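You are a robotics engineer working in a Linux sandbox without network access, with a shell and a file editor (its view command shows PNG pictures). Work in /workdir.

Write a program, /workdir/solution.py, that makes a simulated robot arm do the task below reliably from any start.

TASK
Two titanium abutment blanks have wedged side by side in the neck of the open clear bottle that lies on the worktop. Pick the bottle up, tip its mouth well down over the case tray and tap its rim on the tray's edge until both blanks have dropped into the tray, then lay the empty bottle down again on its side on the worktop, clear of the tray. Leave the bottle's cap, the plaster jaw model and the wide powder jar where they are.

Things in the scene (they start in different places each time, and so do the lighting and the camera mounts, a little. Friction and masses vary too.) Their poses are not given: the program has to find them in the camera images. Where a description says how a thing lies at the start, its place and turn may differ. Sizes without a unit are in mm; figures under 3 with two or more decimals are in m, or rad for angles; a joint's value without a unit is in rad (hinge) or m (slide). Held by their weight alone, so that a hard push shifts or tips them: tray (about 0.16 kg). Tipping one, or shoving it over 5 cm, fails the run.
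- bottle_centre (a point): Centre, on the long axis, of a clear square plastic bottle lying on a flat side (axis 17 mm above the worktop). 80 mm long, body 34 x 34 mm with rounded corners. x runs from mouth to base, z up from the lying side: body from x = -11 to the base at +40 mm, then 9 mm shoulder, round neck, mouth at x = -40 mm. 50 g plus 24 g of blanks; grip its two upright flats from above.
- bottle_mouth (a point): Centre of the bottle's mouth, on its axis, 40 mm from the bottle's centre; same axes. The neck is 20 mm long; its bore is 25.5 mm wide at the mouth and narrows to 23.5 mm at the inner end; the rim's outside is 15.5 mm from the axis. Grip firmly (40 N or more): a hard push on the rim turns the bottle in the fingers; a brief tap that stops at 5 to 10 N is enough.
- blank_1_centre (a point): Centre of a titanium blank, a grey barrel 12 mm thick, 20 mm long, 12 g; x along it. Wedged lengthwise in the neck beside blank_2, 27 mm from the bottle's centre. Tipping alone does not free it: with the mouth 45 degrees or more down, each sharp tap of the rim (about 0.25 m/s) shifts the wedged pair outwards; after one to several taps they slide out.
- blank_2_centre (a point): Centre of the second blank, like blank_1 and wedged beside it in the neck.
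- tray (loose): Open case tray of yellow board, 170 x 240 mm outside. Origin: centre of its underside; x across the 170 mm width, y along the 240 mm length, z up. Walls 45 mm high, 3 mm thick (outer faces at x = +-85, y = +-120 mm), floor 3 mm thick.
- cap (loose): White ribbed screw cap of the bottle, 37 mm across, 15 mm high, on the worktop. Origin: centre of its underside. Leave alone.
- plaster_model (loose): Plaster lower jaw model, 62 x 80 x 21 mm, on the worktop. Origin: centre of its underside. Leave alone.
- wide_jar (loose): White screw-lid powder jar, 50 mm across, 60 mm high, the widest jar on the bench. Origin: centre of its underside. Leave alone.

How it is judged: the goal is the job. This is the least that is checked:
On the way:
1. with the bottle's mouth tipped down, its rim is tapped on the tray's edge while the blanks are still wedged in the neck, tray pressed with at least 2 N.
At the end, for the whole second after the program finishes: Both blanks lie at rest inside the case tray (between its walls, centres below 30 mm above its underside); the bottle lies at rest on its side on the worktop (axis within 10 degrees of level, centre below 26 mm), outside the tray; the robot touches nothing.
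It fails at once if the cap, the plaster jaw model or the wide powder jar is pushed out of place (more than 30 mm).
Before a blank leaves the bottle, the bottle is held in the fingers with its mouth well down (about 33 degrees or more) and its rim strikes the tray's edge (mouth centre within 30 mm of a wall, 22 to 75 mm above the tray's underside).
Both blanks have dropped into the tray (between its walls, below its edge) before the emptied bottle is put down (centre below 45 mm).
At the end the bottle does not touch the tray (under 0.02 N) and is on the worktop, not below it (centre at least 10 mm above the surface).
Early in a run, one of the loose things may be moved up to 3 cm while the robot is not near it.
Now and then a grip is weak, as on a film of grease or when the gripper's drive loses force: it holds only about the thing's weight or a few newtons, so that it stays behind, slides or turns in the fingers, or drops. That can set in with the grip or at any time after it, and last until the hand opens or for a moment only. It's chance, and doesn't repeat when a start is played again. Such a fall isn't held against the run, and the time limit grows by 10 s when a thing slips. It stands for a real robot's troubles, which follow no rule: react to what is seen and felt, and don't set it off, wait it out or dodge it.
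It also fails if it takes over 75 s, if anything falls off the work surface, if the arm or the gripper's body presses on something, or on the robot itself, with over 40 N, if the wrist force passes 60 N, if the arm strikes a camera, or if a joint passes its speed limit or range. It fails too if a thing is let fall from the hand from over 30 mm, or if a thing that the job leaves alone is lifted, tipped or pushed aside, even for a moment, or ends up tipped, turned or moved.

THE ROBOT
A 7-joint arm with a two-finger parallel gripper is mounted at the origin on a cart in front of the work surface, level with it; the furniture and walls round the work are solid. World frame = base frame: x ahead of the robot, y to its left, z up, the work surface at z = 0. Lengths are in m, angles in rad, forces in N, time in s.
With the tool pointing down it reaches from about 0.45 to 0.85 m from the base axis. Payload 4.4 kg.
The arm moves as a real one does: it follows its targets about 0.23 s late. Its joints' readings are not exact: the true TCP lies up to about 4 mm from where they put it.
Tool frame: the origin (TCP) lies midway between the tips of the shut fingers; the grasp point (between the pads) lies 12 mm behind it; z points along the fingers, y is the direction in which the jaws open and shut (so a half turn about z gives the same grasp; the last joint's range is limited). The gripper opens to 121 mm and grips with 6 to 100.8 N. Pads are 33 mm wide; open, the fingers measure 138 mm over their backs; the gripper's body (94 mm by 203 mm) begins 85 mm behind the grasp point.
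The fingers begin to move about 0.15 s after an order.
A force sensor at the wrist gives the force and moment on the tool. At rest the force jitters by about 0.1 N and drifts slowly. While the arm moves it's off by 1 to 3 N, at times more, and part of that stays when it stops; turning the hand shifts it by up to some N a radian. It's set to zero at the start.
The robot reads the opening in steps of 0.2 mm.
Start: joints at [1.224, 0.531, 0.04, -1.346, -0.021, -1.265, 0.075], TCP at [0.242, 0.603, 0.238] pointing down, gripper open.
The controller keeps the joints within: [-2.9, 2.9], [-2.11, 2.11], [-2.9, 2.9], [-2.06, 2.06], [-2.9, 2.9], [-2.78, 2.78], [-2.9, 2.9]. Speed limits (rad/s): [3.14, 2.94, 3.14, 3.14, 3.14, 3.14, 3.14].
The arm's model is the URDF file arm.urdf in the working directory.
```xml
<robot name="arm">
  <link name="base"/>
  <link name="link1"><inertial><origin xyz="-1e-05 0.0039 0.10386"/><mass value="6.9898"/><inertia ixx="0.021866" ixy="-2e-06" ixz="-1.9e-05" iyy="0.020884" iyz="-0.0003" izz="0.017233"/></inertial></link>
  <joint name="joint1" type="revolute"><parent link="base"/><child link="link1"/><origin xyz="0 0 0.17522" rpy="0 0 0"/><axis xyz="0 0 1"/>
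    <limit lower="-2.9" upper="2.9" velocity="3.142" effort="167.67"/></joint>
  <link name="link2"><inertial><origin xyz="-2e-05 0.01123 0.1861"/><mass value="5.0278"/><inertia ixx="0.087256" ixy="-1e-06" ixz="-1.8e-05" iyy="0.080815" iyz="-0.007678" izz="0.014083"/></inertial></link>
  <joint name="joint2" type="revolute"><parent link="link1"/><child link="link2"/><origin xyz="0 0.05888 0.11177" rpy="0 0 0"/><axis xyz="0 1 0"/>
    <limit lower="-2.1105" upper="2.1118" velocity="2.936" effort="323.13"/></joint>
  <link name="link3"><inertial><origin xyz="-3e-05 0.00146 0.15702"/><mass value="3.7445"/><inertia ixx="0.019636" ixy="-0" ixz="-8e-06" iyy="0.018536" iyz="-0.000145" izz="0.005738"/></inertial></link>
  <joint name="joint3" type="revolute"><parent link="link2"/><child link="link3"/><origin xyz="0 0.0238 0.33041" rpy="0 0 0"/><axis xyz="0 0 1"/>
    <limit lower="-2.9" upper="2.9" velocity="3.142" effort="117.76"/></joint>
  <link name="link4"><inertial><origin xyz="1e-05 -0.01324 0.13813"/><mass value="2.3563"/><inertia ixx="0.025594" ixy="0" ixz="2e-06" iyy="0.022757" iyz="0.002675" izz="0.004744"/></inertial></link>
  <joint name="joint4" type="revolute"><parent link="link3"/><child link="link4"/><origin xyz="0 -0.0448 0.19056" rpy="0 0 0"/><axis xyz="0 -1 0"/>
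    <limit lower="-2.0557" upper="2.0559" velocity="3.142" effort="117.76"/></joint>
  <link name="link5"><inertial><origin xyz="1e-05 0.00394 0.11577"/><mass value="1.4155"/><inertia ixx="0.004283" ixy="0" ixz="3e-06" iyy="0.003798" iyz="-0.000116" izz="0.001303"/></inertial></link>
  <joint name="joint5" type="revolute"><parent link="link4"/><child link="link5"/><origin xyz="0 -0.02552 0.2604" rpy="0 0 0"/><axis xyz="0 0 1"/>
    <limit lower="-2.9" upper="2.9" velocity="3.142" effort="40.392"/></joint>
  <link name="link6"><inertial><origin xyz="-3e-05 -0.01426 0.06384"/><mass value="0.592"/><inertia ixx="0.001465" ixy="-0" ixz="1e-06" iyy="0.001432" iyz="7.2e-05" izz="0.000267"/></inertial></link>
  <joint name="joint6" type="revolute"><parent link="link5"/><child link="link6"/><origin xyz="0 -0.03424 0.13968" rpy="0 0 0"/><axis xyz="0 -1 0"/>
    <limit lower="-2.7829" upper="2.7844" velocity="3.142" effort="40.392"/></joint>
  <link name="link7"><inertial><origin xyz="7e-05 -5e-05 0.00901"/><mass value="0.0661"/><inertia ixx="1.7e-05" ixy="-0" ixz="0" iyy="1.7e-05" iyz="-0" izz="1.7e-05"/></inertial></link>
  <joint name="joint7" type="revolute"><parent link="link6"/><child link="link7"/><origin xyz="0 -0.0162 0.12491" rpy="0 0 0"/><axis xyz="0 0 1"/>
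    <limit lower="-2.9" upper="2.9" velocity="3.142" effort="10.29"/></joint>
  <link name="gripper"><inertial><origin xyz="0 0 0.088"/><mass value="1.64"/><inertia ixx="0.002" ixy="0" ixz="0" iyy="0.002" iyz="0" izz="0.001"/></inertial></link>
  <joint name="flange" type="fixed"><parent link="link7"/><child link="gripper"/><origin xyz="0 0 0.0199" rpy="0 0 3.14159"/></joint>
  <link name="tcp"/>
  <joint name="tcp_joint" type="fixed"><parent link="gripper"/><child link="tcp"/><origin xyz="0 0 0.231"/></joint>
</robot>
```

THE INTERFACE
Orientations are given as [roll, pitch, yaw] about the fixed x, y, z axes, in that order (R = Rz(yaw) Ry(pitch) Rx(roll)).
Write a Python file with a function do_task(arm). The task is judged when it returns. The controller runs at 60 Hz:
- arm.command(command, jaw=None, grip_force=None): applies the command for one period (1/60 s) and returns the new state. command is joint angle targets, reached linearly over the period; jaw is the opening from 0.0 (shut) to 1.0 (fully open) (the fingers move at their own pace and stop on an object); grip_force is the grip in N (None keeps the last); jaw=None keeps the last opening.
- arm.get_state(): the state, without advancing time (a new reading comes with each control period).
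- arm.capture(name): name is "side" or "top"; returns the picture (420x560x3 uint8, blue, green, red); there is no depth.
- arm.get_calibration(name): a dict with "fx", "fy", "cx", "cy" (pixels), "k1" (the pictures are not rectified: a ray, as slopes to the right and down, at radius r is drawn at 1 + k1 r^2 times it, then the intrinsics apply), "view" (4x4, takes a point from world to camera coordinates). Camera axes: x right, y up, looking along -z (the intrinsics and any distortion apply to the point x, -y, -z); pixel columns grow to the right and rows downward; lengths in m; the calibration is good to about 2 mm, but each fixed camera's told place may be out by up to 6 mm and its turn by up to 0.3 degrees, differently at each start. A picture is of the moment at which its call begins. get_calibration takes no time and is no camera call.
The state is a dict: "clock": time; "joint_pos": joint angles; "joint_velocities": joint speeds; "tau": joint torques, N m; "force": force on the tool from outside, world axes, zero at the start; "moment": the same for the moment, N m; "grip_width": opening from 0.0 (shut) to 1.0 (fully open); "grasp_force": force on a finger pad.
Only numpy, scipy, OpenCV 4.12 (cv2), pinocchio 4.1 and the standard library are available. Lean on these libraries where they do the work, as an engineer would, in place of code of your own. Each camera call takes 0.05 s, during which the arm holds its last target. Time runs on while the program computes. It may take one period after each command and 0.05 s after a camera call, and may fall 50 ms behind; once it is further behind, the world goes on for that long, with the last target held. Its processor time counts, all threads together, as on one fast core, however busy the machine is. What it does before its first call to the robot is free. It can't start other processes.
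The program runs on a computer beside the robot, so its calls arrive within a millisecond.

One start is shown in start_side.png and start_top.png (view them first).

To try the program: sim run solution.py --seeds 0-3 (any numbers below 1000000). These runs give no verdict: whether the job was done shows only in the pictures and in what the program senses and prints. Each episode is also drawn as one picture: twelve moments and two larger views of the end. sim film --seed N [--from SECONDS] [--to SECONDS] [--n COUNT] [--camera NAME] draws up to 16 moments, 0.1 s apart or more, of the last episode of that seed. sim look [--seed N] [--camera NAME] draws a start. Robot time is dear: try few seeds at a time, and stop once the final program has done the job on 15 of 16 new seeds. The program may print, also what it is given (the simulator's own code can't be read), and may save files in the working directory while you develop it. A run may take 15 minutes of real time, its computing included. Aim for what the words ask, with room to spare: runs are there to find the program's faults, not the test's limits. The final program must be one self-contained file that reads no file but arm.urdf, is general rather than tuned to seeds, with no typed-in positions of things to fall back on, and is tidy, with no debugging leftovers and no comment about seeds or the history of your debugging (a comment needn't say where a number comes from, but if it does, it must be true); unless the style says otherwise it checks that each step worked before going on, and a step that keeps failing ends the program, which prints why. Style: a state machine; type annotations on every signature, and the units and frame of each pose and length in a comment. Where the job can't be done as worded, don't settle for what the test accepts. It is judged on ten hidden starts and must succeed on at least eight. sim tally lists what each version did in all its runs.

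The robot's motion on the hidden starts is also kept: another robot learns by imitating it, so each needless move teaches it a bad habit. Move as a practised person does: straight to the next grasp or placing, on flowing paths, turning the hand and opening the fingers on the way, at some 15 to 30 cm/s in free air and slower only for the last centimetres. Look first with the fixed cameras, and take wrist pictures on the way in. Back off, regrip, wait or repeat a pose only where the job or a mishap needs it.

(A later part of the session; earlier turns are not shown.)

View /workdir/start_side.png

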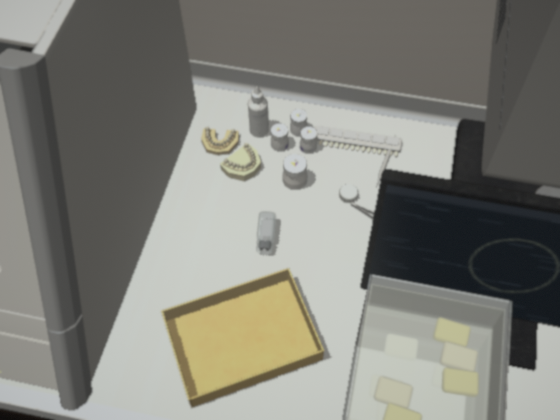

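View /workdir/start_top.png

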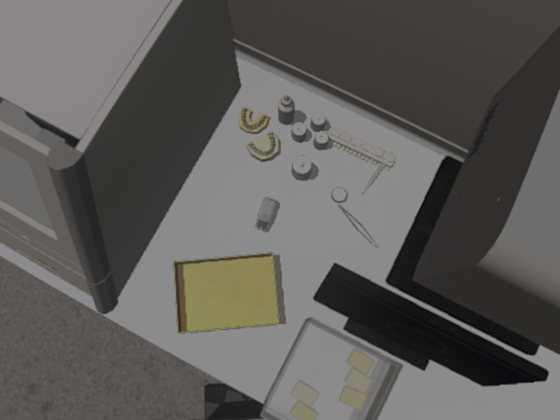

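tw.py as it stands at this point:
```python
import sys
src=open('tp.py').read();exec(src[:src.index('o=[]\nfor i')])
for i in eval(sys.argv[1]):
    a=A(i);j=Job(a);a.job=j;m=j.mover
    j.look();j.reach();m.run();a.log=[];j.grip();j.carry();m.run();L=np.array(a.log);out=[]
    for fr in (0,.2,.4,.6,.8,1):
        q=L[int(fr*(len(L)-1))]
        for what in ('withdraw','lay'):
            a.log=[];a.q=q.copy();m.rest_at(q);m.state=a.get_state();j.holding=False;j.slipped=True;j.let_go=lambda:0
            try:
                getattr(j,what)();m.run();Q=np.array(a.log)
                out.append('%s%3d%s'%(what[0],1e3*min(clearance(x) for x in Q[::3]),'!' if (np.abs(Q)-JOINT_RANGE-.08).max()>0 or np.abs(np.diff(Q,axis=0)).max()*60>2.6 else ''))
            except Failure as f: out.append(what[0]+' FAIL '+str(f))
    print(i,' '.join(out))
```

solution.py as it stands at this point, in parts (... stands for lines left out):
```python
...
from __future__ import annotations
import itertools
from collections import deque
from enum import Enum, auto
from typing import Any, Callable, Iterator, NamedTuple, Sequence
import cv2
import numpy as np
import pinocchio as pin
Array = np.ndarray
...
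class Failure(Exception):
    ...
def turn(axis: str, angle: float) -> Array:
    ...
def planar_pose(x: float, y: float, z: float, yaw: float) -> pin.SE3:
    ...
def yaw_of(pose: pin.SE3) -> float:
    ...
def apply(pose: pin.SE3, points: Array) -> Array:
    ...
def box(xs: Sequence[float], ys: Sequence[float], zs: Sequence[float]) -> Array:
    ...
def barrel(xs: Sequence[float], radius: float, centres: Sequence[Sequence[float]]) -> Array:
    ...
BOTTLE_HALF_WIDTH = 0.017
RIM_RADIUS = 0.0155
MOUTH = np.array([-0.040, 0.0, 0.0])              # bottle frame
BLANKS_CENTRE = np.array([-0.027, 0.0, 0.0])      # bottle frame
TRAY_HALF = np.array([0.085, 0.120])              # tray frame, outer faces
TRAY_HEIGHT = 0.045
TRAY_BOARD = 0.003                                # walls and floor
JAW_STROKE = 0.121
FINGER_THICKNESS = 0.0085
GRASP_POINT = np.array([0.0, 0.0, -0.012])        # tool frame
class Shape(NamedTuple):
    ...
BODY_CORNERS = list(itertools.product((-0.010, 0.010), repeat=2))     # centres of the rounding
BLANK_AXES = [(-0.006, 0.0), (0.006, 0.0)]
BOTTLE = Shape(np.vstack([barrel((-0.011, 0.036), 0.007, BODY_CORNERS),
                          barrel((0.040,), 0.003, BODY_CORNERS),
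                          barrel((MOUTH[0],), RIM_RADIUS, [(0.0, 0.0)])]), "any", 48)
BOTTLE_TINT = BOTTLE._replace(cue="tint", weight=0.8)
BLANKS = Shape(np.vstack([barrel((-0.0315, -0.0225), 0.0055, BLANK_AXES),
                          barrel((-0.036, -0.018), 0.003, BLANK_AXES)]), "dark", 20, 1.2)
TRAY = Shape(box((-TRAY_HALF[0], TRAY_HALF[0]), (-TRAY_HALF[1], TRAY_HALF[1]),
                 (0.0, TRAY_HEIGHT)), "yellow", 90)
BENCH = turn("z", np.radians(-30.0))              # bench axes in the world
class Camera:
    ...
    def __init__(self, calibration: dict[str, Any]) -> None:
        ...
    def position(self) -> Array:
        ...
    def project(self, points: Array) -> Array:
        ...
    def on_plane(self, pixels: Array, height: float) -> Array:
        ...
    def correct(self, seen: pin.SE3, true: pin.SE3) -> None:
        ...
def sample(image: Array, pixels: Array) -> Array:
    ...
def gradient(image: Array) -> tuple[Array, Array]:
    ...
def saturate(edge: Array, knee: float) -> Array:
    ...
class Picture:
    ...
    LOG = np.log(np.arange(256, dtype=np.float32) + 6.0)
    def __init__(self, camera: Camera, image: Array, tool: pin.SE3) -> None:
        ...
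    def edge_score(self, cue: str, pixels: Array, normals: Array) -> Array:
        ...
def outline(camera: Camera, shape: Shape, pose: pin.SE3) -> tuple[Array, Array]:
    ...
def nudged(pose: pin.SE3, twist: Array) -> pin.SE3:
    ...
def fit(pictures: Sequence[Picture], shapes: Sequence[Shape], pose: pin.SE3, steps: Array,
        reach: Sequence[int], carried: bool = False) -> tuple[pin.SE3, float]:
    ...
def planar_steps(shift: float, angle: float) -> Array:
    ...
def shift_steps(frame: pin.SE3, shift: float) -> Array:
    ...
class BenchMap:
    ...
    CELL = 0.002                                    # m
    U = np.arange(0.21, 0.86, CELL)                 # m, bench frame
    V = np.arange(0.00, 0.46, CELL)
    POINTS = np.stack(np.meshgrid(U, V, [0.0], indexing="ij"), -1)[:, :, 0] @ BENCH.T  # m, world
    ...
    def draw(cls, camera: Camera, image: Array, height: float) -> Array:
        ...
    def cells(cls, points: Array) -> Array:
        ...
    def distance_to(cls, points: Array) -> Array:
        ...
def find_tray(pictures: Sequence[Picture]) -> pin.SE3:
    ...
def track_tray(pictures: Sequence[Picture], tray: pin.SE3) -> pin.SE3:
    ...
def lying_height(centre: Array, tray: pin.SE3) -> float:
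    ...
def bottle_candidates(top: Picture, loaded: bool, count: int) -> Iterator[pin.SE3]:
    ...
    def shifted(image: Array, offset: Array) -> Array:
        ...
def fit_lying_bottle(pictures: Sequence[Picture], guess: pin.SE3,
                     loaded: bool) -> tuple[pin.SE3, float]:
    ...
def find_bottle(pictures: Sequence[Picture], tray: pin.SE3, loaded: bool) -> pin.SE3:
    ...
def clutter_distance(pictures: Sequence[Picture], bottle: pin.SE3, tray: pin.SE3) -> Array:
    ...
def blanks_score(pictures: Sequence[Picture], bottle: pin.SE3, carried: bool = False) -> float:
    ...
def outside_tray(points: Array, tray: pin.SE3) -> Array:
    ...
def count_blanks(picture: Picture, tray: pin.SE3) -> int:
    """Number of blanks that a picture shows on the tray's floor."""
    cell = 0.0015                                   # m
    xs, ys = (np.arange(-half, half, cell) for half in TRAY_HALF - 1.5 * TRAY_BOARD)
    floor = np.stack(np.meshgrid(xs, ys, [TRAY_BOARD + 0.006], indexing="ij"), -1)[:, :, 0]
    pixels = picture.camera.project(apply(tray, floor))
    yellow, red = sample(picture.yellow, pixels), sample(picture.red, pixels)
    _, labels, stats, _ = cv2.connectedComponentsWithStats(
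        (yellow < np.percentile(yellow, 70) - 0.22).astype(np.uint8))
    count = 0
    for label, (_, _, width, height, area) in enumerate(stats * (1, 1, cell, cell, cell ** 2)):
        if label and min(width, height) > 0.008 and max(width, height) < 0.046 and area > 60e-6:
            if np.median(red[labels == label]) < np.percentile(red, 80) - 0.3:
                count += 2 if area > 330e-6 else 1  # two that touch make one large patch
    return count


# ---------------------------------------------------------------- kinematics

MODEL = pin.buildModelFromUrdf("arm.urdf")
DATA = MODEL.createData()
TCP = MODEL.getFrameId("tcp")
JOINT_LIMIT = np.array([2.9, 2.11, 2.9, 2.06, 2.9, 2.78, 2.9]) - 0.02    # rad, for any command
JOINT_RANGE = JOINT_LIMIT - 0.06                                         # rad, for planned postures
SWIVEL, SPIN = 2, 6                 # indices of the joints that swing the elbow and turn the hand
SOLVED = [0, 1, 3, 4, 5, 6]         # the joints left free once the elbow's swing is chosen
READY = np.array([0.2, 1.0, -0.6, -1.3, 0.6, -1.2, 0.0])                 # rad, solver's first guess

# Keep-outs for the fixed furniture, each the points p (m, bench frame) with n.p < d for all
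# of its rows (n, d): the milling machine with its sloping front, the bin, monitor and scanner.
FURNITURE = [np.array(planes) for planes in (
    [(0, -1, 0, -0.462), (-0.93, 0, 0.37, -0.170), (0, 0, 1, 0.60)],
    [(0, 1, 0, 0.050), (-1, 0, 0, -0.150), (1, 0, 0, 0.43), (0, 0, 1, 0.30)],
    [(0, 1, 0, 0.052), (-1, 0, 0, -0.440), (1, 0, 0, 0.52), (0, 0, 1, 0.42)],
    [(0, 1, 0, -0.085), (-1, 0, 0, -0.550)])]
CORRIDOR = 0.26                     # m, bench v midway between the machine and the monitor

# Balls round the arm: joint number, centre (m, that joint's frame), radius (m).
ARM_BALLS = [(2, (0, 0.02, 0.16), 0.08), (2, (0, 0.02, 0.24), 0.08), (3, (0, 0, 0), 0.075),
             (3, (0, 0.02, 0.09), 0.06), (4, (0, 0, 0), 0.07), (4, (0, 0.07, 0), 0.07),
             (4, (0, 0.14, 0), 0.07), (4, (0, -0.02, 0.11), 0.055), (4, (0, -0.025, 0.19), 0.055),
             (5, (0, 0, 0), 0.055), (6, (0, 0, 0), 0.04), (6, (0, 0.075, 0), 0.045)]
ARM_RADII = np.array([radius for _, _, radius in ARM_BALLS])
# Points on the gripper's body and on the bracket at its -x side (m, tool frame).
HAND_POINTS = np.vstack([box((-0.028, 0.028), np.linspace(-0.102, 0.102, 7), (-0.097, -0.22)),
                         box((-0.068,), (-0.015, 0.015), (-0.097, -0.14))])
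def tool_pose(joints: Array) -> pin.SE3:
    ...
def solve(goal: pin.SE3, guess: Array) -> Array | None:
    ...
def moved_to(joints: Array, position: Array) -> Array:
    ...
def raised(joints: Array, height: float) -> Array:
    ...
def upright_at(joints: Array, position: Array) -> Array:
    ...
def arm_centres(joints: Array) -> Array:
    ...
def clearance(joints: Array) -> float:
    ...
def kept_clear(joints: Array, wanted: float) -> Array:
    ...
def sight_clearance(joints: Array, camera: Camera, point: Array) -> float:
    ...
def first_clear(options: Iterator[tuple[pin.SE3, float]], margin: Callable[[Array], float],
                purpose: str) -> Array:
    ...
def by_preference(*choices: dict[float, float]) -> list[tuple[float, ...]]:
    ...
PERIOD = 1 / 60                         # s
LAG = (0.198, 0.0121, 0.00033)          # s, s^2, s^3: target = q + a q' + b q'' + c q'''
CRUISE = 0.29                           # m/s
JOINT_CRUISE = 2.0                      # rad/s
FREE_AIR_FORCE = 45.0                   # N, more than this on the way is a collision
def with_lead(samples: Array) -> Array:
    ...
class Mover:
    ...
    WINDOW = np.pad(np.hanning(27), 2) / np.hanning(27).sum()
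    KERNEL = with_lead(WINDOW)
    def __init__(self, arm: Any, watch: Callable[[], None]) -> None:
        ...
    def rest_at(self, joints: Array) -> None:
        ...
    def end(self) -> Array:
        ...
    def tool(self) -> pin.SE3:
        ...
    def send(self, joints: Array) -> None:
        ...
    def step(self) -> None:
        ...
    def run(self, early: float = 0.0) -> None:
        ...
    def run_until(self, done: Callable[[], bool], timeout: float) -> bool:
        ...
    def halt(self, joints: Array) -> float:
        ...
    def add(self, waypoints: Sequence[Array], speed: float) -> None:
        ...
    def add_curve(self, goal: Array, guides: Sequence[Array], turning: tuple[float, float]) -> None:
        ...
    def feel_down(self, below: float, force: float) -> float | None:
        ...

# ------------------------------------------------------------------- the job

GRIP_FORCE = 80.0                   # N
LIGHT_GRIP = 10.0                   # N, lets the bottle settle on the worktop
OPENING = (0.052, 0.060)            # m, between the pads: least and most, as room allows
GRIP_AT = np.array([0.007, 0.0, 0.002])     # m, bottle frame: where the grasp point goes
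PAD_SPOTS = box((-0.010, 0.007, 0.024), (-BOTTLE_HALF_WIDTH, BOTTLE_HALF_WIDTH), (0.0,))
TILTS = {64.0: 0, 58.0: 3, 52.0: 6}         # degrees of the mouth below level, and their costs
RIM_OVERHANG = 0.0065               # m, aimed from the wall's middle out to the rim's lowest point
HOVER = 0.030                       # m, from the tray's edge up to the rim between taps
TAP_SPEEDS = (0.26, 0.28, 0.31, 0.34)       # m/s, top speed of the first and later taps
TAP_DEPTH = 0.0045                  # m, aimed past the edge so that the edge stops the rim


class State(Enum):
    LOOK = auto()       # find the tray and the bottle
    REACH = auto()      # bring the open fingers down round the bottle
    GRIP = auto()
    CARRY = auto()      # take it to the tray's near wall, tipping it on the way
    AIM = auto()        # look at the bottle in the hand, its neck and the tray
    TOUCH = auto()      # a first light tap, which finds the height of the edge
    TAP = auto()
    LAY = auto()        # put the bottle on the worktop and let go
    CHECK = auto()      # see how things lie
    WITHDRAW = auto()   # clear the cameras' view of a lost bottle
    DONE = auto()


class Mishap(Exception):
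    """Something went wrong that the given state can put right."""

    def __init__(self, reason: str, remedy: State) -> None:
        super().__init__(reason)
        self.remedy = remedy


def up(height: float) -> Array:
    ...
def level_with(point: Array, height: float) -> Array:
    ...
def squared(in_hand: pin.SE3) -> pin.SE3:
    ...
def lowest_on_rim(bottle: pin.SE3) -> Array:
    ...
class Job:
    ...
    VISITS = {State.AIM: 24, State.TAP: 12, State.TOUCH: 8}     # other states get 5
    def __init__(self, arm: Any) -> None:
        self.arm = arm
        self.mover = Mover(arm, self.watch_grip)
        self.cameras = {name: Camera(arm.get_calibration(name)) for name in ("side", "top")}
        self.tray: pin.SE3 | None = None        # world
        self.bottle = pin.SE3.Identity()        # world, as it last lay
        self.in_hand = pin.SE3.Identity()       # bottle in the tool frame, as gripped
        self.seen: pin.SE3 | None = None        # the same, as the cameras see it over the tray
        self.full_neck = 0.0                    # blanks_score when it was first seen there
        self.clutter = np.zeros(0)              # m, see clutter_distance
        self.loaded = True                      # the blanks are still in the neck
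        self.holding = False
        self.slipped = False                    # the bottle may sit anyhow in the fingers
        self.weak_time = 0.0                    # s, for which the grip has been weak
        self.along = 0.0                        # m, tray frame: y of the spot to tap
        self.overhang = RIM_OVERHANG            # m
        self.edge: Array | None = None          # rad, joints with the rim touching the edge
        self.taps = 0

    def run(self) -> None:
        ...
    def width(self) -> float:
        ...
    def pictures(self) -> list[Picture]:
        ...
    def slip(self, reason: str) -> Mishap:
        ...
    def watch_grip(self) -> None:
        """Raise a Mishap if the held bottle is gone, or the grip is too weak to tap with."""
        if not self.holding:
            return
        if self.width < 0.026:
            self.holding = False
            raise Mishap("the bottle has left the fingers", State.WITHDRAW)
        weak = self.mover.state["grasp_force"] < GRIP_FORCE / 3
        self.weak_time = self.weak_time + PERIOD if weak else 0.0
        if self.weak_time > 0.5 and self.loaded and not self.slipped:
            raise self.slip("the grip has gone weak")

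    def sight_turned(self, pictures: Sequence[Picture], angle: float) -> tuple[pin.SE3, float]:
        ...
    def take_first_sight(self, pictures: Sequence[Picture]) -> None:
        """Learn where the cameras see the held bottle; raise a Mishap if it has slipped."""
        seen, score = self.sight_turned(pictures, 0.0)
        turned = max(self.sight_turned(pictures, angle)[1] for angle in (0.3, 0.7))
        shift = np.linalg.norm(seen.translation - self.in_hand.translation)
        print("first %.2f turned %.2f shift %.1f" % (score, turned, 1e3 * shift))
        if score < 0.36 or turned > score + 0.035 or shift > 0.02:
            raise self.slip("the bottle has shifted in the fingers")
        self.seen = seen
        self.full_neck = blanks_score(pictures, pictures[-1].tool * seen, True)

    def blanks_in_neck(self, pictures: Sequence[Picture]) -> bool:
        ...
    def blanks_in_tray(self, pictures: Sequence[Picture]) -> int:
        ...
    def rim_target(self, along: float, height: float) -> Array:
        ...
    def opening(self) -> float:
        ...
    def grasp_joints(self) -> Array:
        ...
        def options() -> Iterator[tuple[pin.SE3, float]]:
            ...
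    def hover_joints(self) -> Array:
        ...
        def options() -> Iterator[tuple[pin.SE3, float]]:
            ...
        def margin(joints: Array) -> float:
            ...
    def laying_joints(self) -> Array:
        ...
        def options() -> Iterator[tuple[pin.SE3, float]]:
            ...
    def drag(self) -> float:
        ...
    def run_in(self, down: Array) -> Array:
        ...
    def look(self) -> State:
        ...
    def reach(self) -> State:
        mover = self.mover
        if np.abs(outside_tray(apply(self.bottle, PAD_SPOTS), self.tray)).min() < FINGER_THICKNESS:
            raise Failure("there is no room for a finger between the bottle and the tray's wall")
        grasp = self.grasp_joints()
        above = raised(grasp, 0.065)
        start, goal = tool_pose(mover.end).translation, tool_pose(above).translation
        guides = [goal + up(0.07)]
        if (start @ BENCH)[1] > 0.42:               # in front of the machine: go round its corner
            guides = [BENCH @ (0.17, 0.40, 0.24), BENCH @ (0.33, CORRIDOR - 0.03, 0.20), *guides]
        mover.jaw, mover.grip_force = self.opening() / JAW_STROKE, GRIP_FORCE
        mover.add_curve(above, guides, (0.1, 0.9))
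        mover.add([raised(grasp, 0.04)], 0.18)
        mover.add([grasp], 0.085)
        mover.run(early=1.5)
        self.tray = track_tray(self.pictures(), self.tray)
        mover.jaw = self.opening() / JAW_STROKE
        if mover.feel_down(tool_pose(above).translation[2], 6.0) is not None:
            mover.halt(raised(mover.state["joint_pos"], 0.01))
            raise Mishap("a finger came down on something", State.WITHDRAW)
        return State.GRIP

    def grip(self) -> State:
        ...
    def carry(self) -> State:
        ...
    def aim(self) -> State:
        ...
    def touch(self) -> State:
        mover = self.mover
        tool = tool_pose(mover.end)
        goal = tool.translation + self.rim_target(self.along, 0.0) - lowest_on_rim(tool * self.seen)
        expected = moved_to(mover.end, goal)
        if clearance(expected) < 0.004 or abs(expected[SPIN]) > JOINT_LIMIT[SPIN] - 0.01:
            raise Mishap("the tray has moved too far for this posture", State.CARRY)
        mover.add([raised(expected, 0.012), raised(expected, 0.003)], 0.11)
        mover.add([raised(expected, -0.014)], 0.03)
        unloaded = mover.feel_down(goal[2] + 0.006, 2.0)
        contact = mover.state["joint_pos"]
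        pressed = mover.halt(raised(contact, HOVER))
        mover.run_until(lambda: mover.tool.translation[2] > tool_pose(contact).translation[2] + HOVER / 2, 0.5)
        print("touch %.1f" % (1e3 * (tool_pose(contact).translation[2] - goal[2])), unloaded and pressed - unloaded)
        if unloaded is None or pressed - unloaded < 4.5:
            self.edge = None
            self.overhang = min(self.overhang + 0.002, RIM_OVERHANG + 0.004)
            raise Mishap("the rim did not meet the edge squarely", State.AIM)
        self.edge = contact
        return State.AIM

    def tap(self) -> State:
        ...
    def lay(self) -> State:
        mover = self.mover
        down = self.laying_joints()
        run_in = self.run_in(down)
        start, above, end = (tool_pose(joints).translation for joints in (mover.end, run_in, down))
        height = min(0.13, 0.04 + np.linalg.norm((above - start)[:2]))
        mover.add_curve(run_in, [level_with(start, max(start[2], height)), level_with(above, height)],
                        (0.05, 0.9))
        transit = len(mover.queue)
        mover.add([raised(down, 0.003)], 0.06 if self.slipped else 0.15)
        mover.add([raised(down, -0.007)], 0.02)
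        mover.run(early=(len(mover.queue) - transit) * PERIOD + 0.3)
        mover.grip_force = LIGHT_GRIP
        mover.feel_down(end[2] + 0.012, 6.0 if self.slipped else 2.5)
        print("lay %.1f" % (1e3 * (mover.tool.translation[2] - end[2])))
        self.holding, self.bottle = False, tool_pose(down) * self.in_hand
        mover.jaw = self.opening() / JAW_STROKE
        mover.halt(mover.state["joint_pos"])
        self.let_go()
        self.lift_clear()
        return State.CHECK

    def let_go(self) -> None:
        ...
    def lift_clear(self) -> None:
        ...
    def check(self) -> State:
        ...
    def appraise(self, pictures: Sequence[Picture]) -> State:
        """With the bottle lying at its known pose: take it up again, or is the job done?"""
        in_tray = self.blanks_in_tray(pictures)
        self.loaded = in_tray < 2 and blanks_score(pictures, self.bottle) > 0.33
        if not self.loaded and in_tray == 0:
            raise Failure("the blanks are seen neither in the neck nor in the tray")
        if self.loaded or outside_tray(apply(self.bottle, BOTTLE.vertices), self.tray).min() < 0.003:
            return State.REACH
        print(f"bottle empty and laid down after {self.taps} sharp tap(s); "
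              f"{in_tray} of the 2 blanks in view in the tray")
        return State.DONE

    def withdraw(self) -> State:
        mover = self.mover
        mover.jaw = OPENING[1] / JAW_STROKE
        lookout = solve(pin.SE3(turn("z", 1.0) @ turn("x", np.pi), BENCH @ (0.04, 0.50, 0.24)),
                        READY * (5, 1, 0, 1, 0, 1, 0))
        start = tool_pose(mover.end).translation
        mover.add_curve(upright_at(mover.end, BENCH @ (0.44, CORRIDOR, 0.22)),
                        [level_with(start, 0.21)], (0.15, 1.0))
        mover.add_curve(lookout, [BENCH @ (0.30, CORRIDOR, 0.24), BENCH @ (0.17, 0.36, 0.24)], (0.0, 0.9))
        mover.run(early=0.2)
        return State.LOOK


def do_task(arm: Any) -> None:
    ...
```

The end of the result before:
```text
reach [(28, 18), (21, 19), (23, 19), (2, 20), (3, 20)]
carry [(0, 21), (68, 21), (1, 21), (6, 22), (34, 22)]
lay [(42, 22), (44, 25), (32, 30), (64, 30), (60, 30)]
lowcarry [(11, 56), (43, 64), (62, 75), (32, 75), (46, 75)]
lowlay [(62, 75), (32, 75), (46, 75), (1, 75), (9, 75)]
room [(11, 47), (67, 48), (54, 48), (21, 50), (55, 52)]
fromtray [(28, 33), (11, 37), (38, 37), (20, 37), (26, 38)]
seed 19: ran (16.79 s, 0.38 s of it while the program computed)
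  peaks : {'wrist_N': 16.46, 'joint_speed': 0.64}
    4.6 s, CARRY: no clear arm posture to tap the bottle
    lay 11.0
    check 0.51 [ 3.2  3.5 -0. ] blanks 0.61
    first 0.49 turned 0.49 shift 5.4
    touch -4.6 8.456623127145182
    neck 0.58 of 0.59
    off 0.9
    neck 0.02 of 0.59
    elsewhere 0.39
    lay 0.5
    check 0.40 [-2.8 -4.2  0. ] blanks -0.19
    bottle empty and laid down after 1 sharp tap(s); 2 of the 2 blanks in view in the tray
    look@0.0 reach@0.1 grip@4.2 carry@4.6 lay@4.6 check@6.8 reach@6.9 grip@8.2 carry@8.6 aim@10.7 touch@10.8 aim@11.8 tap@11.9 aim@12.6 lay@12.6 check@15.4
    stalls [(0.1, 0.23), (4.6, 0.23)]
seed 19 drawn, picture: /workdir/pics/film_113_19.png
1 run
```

```bash
cd /workdir && python - <<'P'
import re
s=open('part_b.py').read()
def rep(a,b):
    global s
    assert s.count(a)==1,a
    s=s.replace(a,b)
s=re.sub(r'\n +print\("(first|neck|elsewhere|off|touch|lay|check) .*','',s)
rep("turned > score + 0.035","turned > score + 0.05")
rep('''mover.state["grasp_force"] < GRIP_FORCE / 3''','''mover.state["grasp_force"] < self.mover.grip_force / 3''')
rep('''        mover.grip_force = LIGHT_GRIP
''','''        mover.run_until(lambda: mover.tool.translation[2] < end[2] + 0.028, 1.0)
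        mover.grip_force = LIGHT_GRIP
''')
rep('''CORRIDOR = 0.26                     # m, bench v midway between the machine and the monitor
''','''CORRIDOR = 0.26                     # m, bench v midway between the machine and the monitor
# Guide points (m, world) that lead the TCP round the machine's corner into that corridor.
WAY_IN = [BENCH @ (0.17, 0.40, 0.24), BENCH @ (0.33, CORRIDOR - 0.03, 0.20)]
''')
rep('''        if (start @ BENCH)[1] > 0.42:               # in front of the machine: go round its corner
            guides = [BENCH @ (0.17, 0.40, 0.24), BENCH @ (0.33, CORRIDOR - 0.03, 0.20), *guides]
''','''        if (start @ BENCH)[1] > 0.42:               # in front of the machine
            guides = WAY_IN + guides
''')
a=s.index("        lookout = solve(");b=s.index("        start = tool_pose(mover.end).translation\n        mover.add_curve(upright_at")
s=s[:a]+s[b:]
rep("mover.add_curve(lookout, [BENCH @ (0.30, CORRIDOR, 0.24), BENCH @ (0.17, 0.36, 0.24)], (0.0, 0.9))","mover.add_curve(self.home, WAY_IN[::-1], (0.0, 0.9))")
rep('''        self.cameras = {''','''        self.home = self.mover.end.copy()       # rad, where the arm is out of the cameras' way
        self.cameras = {''')
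rep('''        self.taps = 0
''','''        self.struck = False                     # the rim has met the edge with the blanks wedged
        self.taps = 0                           # sharp ones, after the first touch
''')
rep('''        self.edge = contact
''','''        self.edge, self.struck = contact, True
''')
rep('''        print(f"bottle empty''','''        if not self.struck:
            raise Failure("the blanks came loose before the rim was tapped")
        print(f"bottle empty''')
for name,doc in dict(
 look="Find the tray and the bottle, with the arm out of the way.",
 reach="Bring the open fingers down round the bottle, checking on the tray on the way.",
 grip="Close the fingers until they press firmly on the bottle's flats.",
 carry="Take the bottle to the tray's near wall, tipping it on the way.",
 aim="Look at the bottle in the hand, its neck and the tray, and choose what comes next.",
 touch="Make a first light tap, which finds the height of the edge.",
 tap="Strike the rim down on the edge and come back up, in one bell-shaped stroke.",
 lay="Put the bottle on a free patch of worktop, let go and lift the hand away.",
 check="See that the bottle lies where it was put, and where the blanks are.",
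 withdraw="Bring the hand upright and back to where it started, to clear the cameras' view.").items():
    rep(f"    def {name}(self) -> State:\n",f'    def {name}(self) -> State:\n        """{doc}"""\n')
a=s.index("class State(Enum):");b=s.index("class Mishap")
s=s[:a]+'''class State(Enum):
    """Steps of the job in their usual order; see the Job method of the same name."""
    LOOK = auto()
    REACH = auto()
    GRIP = auto()
    CARRY = auto()
    AIM = auto()
    TOUCH = auto()
    TAP = auto()
    LAY = auto()
    CHECK = auto()
    DONE = auto()
    WITHDRAW = auto()   # only after a mishap


'''+s[b:]
rep('''PAD_SPOTS = box(''','''# Where the pads meet the flats (m, bottle frame).
PAD_SPOTS = box(''')
open('part_b.py','w').write(s)
P
cat part_a.py part_b.py > solution.py; awk 'length>104{print FILENAME":"FNR": "length}' solution.py; python -m pyflakes solution.py 2>&1 | head; python tw.py 'range(0,70,5)'; sed -n '/^class Job/,$p' solution.py
```

```text
solution.py:334: 108
solution.py:336: 107
solution.py:459: 105
solution.py:514: 106
solution.py:936: 109
solution.py:999: 105
solution.py:1032: 111
solution.py:1102: 111
0 w 20 l 20 w 27 l 27 w 29 l 29 w 28 l 29 w 26 l 29 w 27 l 29
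5 w 30 l 20 w 50 l 21 w 45 l 70 w 34 l 64 w 25 l 42 w 25 l 46
10 w 43 l 17 w 50 l 17 w 36 l 26 w 29 l 29 w 29 l 39 w 29 l 52
15 w 23 l 18 w 41 l 19 w 52 l 52 w 35 l 70 w 25 l 65 w 24 l 53
20 w 38 l 39 w 32 l 32 w 29 l 24 w 29 l 29 w 31 l 39 w 27 l 39
25 w 33 l 23 w 35 l 23 w 29 l 21 w 39 l 46 w 28 l 65 w 27 l 38
30 w 29 l 22 w 53 l 22 w 48 l 45 w 36 l 59 w 28 l 24 w 27 l 24
35 w 22 l 22 w 27 l 27 w 29 l 29 w 29 l 29 w 31 l 57 w 27 l 32
40 w 25 l 25 w 29 l 25 w 29 l 22 w 29 l 29 w 27 l 29 w 27 l 31
45 w 28 l 28 w 31 l 31 w 29 l 29 w 29 l 29 w 26 l 32 w 27 l 30
50 w 22 l 22 w 28 l 28 w 29 l 29 w 29 l 29 w 27 l 29 w 27 l 39
55 w 24 l 24 w 29 l 29 w 29 l 29 w 29 l 29 w 30 l 41 w 27 l 38
60 w 34 l 25 w 30 l 31 w 29 l 24 w 29 l 24 w 29 l 30 w 27 l 30
65 w 34 l 27 w 53 l 18 w 41 l 32 w 34 l 37 w 26 l 51 w 24 l 53
class Job:
    """The state machine. Each state is a method that returns the next state."""
    VISITS = {State.AIM: 24, State.TAP: 12, State.TOUCH: 8}     # other states get 5

    def __init__(self, arm: Any) -> None:
        self.arm = arm
        self.mover = Mover(arm, self.watch_grip)
        self.home = self.mover.end.copy()       # rad, where the arm is out of the cameras' way
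        self.cameras = {name: Camera(arm.get_calibration(name)) for name in ("side", "top")}
        self.tray: pin.SE3 | None = None        # world
        self.bottle = pin.SE3.Identity()        # world, as it last lay
        self.in_hand = pin.SE3.Identity()       # bottle in the tool frame, as gripped
        self.seen: pin.SE3 | None = None        # the same, as the cameras see it over the tray
        self.full_neck = 0.0                    # blanks_score when it was first seen there
        self.clutter = np.zeros(0)              # m, see clutter_distance
        self.loaded = True                      # the blanks are still in the neck
        self.holding = False
        self.slipped = False                    # the bottle may sit anyhow in the fingers
        self.weak_time = 0.0                    # s, for which the grip has been weak
        self.along = 0.0                        # m, tray frame: y of the spot to tap
        self.overhang = RIM_OVERHANG            # m
        self.edge: Array | None = None          # rad, joints with the rim touching the edge
        self.struck = False                     # the rim has met the edge with the blanks wedged
        self.taps = 0                           # sharp ones, after the first touch

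    def run(self) -> None:
        """Run to the end; raises Failure if a step cannot be done."""
        state, visits = State.LOOK, dict.fromkeys(State, 0)
        while state is not State.DONE:
            visits[state] += 1
            if visits[state] > self.VISITS.get(state, 5):
                raise Failure(f"step {state.name} keeps failing")
            try:
                state = getattr(self, state.name.lower())()
            except Mishap as mishap:
                print(f"{self.mover.state['clock']:.1f} s, {state.name}: {mishap}")
                self.mover.queue.clear()
                state = mishap.remedy

    # -- sensing

    @property
    def width(self) -> float:
        """Measured opening (m) of the fingers."""
        return self.mover.state["grip_width"] * JAW_STROKE

    def pictures(self) -> list[Picture]:
        """A picture from each camera, the top one last; any queued motion goes on meanwhile."""
        pictures = []
        for name, camera in self.cameras.items():
            self.mover.step()
            pictures.append(Picture(camera, self.arm.capture(name), self.mover.tool))
        return pictures

    def slip(self, reason: str) -> Mishap:
        """The mishap of an unsure hold, put right by laying the bottle down to grip it afresh."""
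        self.slipped = True
        return Mishap(reason, State.LAY)

    def watch_grip(self) -> None:
        """Raise a Mishap if the held bottle is gone, or the grip is too weak to tap with."""
        if not self.holding:
            return
        if self.width < 0.026:
            self.holding = False
            raise Mishap("the bottle has left the fingers", State.WITHDRAW)
        weak = self.mover.state["grasp_force"] < self.mover.grip_force / 3
        self.weak_time = self.weak_time + PERIOD if weak else 0.0
        if self.weak_time > 0.5 and self.loaded and not self.slipped:
            raise self.slip("the grip has gone weak")

    def sight_turned(self, pictures: Sequence[Picture], angle: float) -> tuple[pin.SE3, float]:
        """Pose (tool frame) and score of the loaded bottle, supposing that it has turned between
        the pads by `angle` (rad, mouth down)."""
        tool = pictures[-1].tool
        pivot = pin.SE3(np.eye(3), GRASP_POINT)
        guess = tool * pivot * pin.SE3(turn("y", angle), np.zeros(3)) * pivot.inverse() * self.in_hand
        pose, score = fit(pictures, [BOTTLE, BLANKS], guess, shift_steps(tool, 0.002), (7, 5, 6), True)
        return tool.inverse() * pose, score

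    def take_first_sight(self, pictures: Sequence[Picture]) -> None:
        """Learn where the cameras see the held bottle; raise a Mishap if it has slipped."""
        seen, score = self.sight_turned(pictures, 0.0)
        turned = max(self.sight_turned(pictures, angle)[1] for angle in (0.3, 0.7))
        shift = np.linalg.norm(seen.translation - self.in_hand.translation)
        if score < 0.36 or turned > score + 0.05 or shift > 0.02:
            raise self.slip("the bottle has shifted in the fingers")
        self.seen = seen
        self.full_neck = blanks_score(pictures, pictures[-1].tool * seen, True)

    def blanks_in_neck(self, pictures: Sequence[Picture]) -> bool:
        """Whether the blanks show as at first sight; raises a Mishap if the bottle has slipped."""
        tool = pictures[-1].tool
        if blanks_score(pictures, tool * self.seen, True) > 0.78 * self.full_neck:
            return True
        _, score = fit(pictures, [BLANKS], tool * self.seen, shift_steps(tool, 0.003), (7, 1, 7), True)
        if score > 0.85 * self.full_neck:
            raise self.slip("the bottle has shifted in the fingers")
        return False

    def blanks_in_tray(self, pictures: Sequence[Picture]) -> int:
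        """Number of blanks (0 to 2) that the better of the pictures shows in the tray."""
        return min(max(count_blanks(picture, self.tray) for picture in pictures), 2)

    # -- postures

    def rim_target(self, along: float, height: float) -> Array:
        """Where the rim goes (m, world): at y = along (m, tray frame), `height` (m) over the edge."""
        across = -TRAY_HALF[0] + TRAY_BOARD / 2 - self.overhang
        return self.tray.act(np.array([across, along, TRAY_HEIGHT + height]))

    def opening(self) -> float:
        """Opening (m) that leaves the fingers as far from the neighbours as from the bottle."""
        pads = apply(self.bottle, PAD_SPOTS)
        gap = min(sample(self.clutter, BenchMap.cells(pads)[None]).min() - 0.004,
                  np.abs(outside_tray(pads, self.tray)).min())
        return float(np.clip(2 * BOTTLE_HALF_WIDTH + gap - FINGER_THICKNESS, *OPENING))

    def grasp_joints(self) -> Array:
        """Joint angles (rad) for the grasp. Where there is room, the fingers slant a little
        towards the mouth, so that the hand has less far to tip."""
        def options() -> Iterator[tuple[pin.SE3, float]]:
            for pitch, roll, swivel in by_preference(
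                    {14: 0, 7: 1.5, 0: 3, -8: 6, -15: 9, 28: 11, -28: 12, 42: 15, -42: 15},
                    {0: 0, 4: 1.2, -4: 1.2, 8: 3, -8: 3},
                    {-0.5: 0, -0.2: 0.7, -0.8: 2, 0.15: 3}):
                rotation = (self.bottle.rotation @ turn("x", np.radians(roll))
                            @ turn("y", np.radians(pitch)) @ turn("x", np.pi))
                tips = box((-0.008, 0.008), (-0.035, 0.035), -GRASP_POINT[2:]) @ rotation.T
                point = self.bottle.act(GRIP_AT) + up(max(GRASP_POINT[2] - tips[:, 2].min(), 0.0))
                yield pin.SE3(rotation, point - rotation @ GRASP_POINT), swivel

        return first_clear(options(), clearance, "grasp the bottle")

    def hover_joints(self) -> Array:
        """Joint angles (rad) that hold the tipped bottle over the near wall, in both cameras' view.
        The mouth points away from the robot: the other way round, the wrist cannot reach."""
        def options() -> Iterator[tuple[pin.SE3, float]]:
            for tilt, along, skew, roll, swivel in by_preference(
                    TILTS, {0.0: 0, -0.025: 0.3, 0.025: 0.5, -0.05: 1, 0.05: 1.2},
                    {0: 0, 10: 0.6, 20: 2}, {0: 0.1, -8: 0, -16: 0.2, -24: 0.6},
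                    {-0.7: 0, -0.85: 0.8, -0.55: 0.8}):
                rotation = (turn("z", yaw_of(self.tray) + np.radians(skew) + np.pi)
                            @ turn("y", -np.radians(tilt)) @ turn("x", np.radians(roll)))
                bottle = pin.SE3(rotation, np.zeros(3))
                bottle.translation = self.rim_target(along, HOVER) - lowest_on_rim(bottle)
                yield bottle * self.in_hand.inverse(), swivel

        def margin(joints: Array) -> float:
            tool = tool_pose(joints)
            centre = (tool * self.in_hand).translation
            hand = apply(self.tray.inverse() * tool, HAND_POINTS)
            over_floor = np.all(np.abs(hand[:, :2]) < TRAY_HALF - 0.025, axis=1)
            return min(clearance(joints) - 0.010,
                       (hand[:, 2] - HOVER - np.where(over_floor, 0.015, TRAY_HEIGHT)).min(),
                       *(sight_clearance(joints, camera, centre) for camera in self.cameras.values()))

        return first_clear(options(), margin, "tap the bottle")

    def laying_joints(self) -> Array:
        """Joint angles (rad) that lay the bottle on a free patch of worktop behind the tray."""
        swivel = -0.6
        from_tray = BenchMap.distance_to(apply(self.tray, TRAY.vertices))
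        room = np.minimum(np.minimum(self.clutter, 1.25 * from_tray), 0.045)
        centres = BenchMap.POINTS[::5, ::5].reshape(-1, 3) + up(BOTTLE_HALF_WIDTH)
        centres = centres[apply(self.tray.inverse(), centres)[:, 0] > TRAY_HALF[0]]
        extent = np.vstack([box(np.linspace(-0.04 - self.drag, 0.04, 6), (-0.017, 0.0, 0.017), (0.0,)),
                            box((-0.01, 0.024), (-0.036, 0.036), (0.0,))])     # bottle and fingers
        travel = np.linalg.norm(centres - self.mover.tool.translation, axis=1)
        off_middle = np.abs((centres @ BENCH)[:, 1] - CORRIDOR)
        spin = self.mover.end[SPIN]
        spins = sorted(np.linspace(-2.4, 2.4, 13), key=lambda other: abs(other - spin))[:3]
        yaws = 0.75 * swivel - np.array(spins)      # roughly, with the tool pointing down
        merit = np.array([
            sample(room, BenchMap.cells(centres[:, None] + extent @ turn("z", yaw).T)).min(1)
            - 0.04 * travel - 0.03 * off_middle - 0.002 * rank for rank, yaw in enumerate(yaws)])

        def options() -> Iterator[tuple[pin.SE3, float]]:
            ranking = np.argsort(-merit, axis=None)
            for index in np.concatenate([ranking[:60], ranking[60:1000:7]]):
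                which, centre = np.unravel_index(index, merit.shape)
                yield planar_pose(*centres[centre], yaws[which]) * self.in_hand.inverse(), swivel

        return first_clear(options(), lambda down: min(clearance(down), clearance(self.run_in(down))),
                           "lay the bottle down")

    @property
    def drag(self) -> float:
        """Distance (m) to draw the bottle backwards as it comes down. If it has slipped and hangs
        from the fingers, that lays it flat."""
        return 0.04 if self.slipped else 0.0

    def run_in(self, down: Array) -> Array:
        """Joint angles (rad) from which the bottle is lowered to those (rad) that lay it down."""
        tool = tool_pose(down)
        return moved_to(down, tool.translation + up(0.04) - self.drag * (tool * self.in_hand).rotation[:, 0])

    # -- states

    def look(self) -> State:
        """Find the tray and the bottle, with the arm out of the way."""
        pictures = self.pictures()
        first = self.tray is None
        self.tray = find_tray(pictures) if first else track_tray(pictures, self.tray)
        self.bottle = find_bottle(pictures, self.tray, first or self.blanks_in_tray(pictures) == 0)
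        if first:
            self.clutter = clutter_distance(pictures, self.bottle, self.tray)
            return State.REACH
        return self.appraise(pictures)

    def reach(self) -> State:
        """Bring the open fingers down round the bottle, checking on the tray on the way."""
        mover = self.mover
        if np.abs(outside_tray(apply(self.bottle, PAD_SPOTS), self.tray)).min() < FINGER_THICKNESS:
            raise Failure("there is no room for a finger between the bottle and the tray's wall")
        grasp = self.grasp_joints()
        above = raised(grasp, 0.065)
        start, goal = tool_pose(mover.end).translation, tool_pose(above).translation
        guides = [goal + up(0.07)]
        if (start @ BENCH)[1] > 0.42:               # in front of the machine
            guides = WAY_IN + guides
        mover.jaw, mover.grip_force = self.opening() / JAW_STROKE, GRIP_FORCE
        mover.add_curve(above, guides, (0.1, 0.9))
        mover.add([raised(grasp, 0.04)], 0.18)
        mover.add([grasp], 0.085)
        mover.run(early=1.5)
        self.tray = track_tray(self.pictures(), self.tray)
        mover.jaw = self.opening() / JAW_STROKE
        if mover.feel_down(tool_pose(above).translation[2], 6.0) is not None:
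            mover.halt(raised(mover.state["joint_pos"], 0.01))
            raise Mishap("a finger came down on something", State.WITHDRAW)
        return State.GRIP

    def grip(self) -> State:
        """Close the fingers until they press firmly on the bottle's flats."""
        mover = self.mover
        mover.jaw = 0.0
        if not mover.run_until(lambda: mover.state["grasp_force"] > 0.75 * GRIP_FORCE
                               and abs(self.width - 2 * BOTTLE_HALF_WIDTH) < 0.002, 0.8):
            on_flats = abs(self.width - 2 * BOTTLE_HALF_WIDTH) < 0.002
            self.let_go()
            if on_flats:
                raise Mishap("the grip is weak", State.GRIP)
            raise Mishap("the fingers did not close on the bottle's flats", State.WITHDRAW)
        self.in_hand = squared(mover.tool.inverse() * self.bottle)
        self.holding, self.slipped, self.seen, self.edge = True, False, None, None
        return State.CARRY if self.loaded else State.LAY

    def carry(self) -> State:
        """Take the bottle to the tray's near wall, tipping it on the way."""
        mover = self.mover
        try:
            hover = self.hover_joints()
        except Failure as failure:                  # in the open, the bottle can be gripped better
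            raise Mishap(str(failure), State.LAY) from failure
        self.along = self.tray.actInv(lowest_on_rim(tool_pose(hover) * self.in_hand))[1]
        start, goal = tool_pose(mover.end).translation, tool_pose(hover).translation
        middle = BENCH @ (((start + goal) @ BENCH)[0] / 2, CORRIDOR, 0.14)
        mover.add_curve(hover, [level_with(start, 0.15), middle, goal + (0.03, 0.0, 0.03)], (0.15, 0.95))
        mover.run(early=0.2)
        return State.AIM

    def aim(self) -> State:
        """Look at the bottle in the hand, its neck and the tray, and choose what comes next."""
        pictures = self.pictures()
        self.tray = track_tray(pictures, self.tray)
        if self.seen is None:
            self.take_first_sight(pictures)
        elif not self.blanks_in_neck(pictures):
            self.loaded = False
            return State.LAY
        if self.weak_time > 0.0:
            raise self.slip("the grip is too weak to tap with")
        if self.edge is None:
            return State.TOUCH
        off = self.rim_target(self.along, 0.0) - lowest_on_rim(tool_pose(self.edge) * self.seen)
        return State.TAP if abs(off @ self.tray.rotation[:, 0]) < 0.003 else State.TOUCH

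    def touch(self) -> State:
        """Make a first light tap, which finds the height of the edge."""
        mover = self.mover
        tool = tool_pose(mover.end)
        goal = tool.translation + self.rim_target(self.along, 0.0) - lowest_on_rim(tool * self.seen)
        expected = moved_to(mover.end, goal)
        if clearance(expected) < 0.004 or abs(expected[SPIN]) > JOINT_LIMIT[SPIN] - 0.01:
            raise Mishap("the tray has moved too far for this posture", State.CARRY)
        mover.add([raised(expected, 0.012), raised(expected, 0.003)], 0.11)
        mover.add([raised(expected, -0.014)], 0.03)
        unloaded = mover.feel_down(goal[2] + 0.006, 2.0)
        contact = mover.state["joint_pos"]
        pressed = mover.halt(raised(contact, HOVER))
        mover.run_until(lambda: mover.tool.translation[2] > tool_pose(contact).translation[2] + HOVER / 2, 0.5)
        if unloaded is None or pressed - unloaded < 4.5:
            self.edge = None
            self.overhang = min(self.overhang + 0.002, RIM_OVERHANG + 0.004)
            raise Mishap("the rim did not meet the edge squarely", State.AIM)
        self.edge, self.struck = contact, True
        return State.AIM

    def tap(self) -> State:
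        """Strike the rim down on the edge and come back up, in one bell-shaped stroke."""
        mover = self.mover
        hover = raised(self.edge, HOVER)
        stroke = HOVER + TAP_DEPTH
        spread = stroke * np.exp(-0.5) / TAP_SPEEDS[min(self.taps, len(TAP_SPEEDS) - 1)]    # s
        times = np.arange(-4 * spread, 4 * spread, PERIOD)
        readings = []
        for dip in with_lead(stroke * np.exp(-0.5 * (times / spread) ** 2)):
            mover.send(hover + (self.edge - hover) * dip / HOVER)
            readings.append((mover.tool.translation[2], mover.state["force"][2]))
        self.taps += 1
        heights, forces = np.transpose(readings)
        if forces[heights < heights.min() + 0.002].max() < forces[0]:
            self.edge = None
            raise Mishap("the tap met no resistance", State.AIM)
        return State.AIM

    def lay(self) -> State:
        """Put the bottle on a free patch of worktop, let go and lift the hand away."""
        mover = self.mover
        down = self.laying_joints()
        run_in = self.run_in(down)
        start, above, end = (tool_pose(joints).translation for joints in (mover.end, run_in, down))
        height = min(0.13, 0.04 + np.linalg.norm((above - start)[:2]))
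        mover.add_curve(run_in, [level_with(start, max(start[2], height)), level_with(above, height)],
                        (0.05, 0.9))
        transit = len(mover.queue)
        mover.add([raised(down, 0.003)], 0.06 if self.slipped else 0.15)
        mover.add([raised(down, -0.007)], 0.02)
        mover.run(early=(len(mover.queue) - transit) * PERIOD + 0.3)
        mover.run_until(lambda: mover.tool.translation[2] < end[2] + 0.028, 1.0)
        mover.grip_force = LIGHT_GRIP
        mover.feel_down(end[2] + 0.012, 6.0 if self.slipped else 2.5)
        self.holding, self.bottle = False, tool_pose(down) * self.in_hand
        mover.jaw = self.opening() / JAW_STROKE
        mover.halt(mover.state["joint_pos"])
        self.let_go()
        self.lift_clear()
        return State.CHECK

    def let_go(self) -> None:
        """Open the fingers and wait until they are clear of the bottle."""
        self.mover.jaw = self.opening() / JAW_STROKE
        if not self.mover.run_until(lambda: self.width > 2 * BOTTLE_HALF_WIDTH + 0.005, 1.5):
            raise Failure("the fingers do not open")

    def lift_clear(self) -> None:
        """Take the open hand up and out of the cameras' view of the bottle and the tray."""
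        start = tool_pose(self.mover.end).translation
        away = upright_at(self.mover.end, start + BENCH @ (0.04, 0.0, 0.125))
        self.mover.add_curve(away, [start + up(0.11)], (0.2, 1.0))
        self.mover.run(early=0.2)

    def check(self) -> State:
        """See that the bottle lies where it was put, and where the blanks are."""
        pictures = self.pictures()
        self.tray = track_tray(pictures, self.tray)
        bottle, score = fit(pictures, [BOTTLE, BOTTLE_TINT] + [BLANKS] * self.loaded, self.bottle,
                            planar_steps(0.003, 0.05), (8, 8, 4))
        if score < 0.18:
            raise Mishap("the bottle is not seen where it was laid", State.WITHDRAW)
        if self.blanks_in_tray(pictures) < (2 if self.loaded else 1) and blanks_score(pictures, bottle) < 0.42:
            raise Mishap("the blanks are not in plain view", State.WITHDRAW)
        self.bottle = bottle
        return self.appraise(pictures)

    def appraise(self, pictures: Sequence[Picture]) -> State:
        """With the bottle lying at its known pose: take it up again, or is the job done?"""
        in_tray = self.blanks_in_tray(pictures)
        self.loaded = in_tray < 2 and blanks_score(pictures, self.bottle) > 0.33
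        if not self.loaded and in_tray == 0:
            raise Failure("the blanks are seen neither in the neck nor in the tray")
        if self.loaded or outside_tray(apply(self.bottle, BOTTLE.vertices), self.tray).min() < 0.003:
            return State.REACH
        if not self.struck:
            raise Failure("the blanks came loose before the rim was tapped")
        print(f"bottle empty and laid down after {self.taps} sharp tap(s); "
              f"{in_tray} of the 2 blanks in view in the tray")
        return State.DONE

    def withdraw(self) -> State:
        """Bring the hand upright and back to where it started, to clear the cameras' view."""
        mover = self.mover
        mover.jaw = OPENING[1] / JAW_STROKE
        start = tool_pose(mover.end).translation
        mover.add_curve(upright_at(mover.end, BENCH @ (0.44, CORRIDOR, 0.22)),
                        [level_with(start, 0.21)], (0.15, 1.0))
        mover.add_curve(self.home, WAY_IN[::-1], (0.0, 0.9))
        mover.run(early=0.2)
        return State.LOOK


def do_task(arm: Any) -> None:
    """Do the job, or print why it could not be done."""
    try:
        Job(arm).run()
    except Failure as failure:
        print(f"stopped: {failure}")
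```

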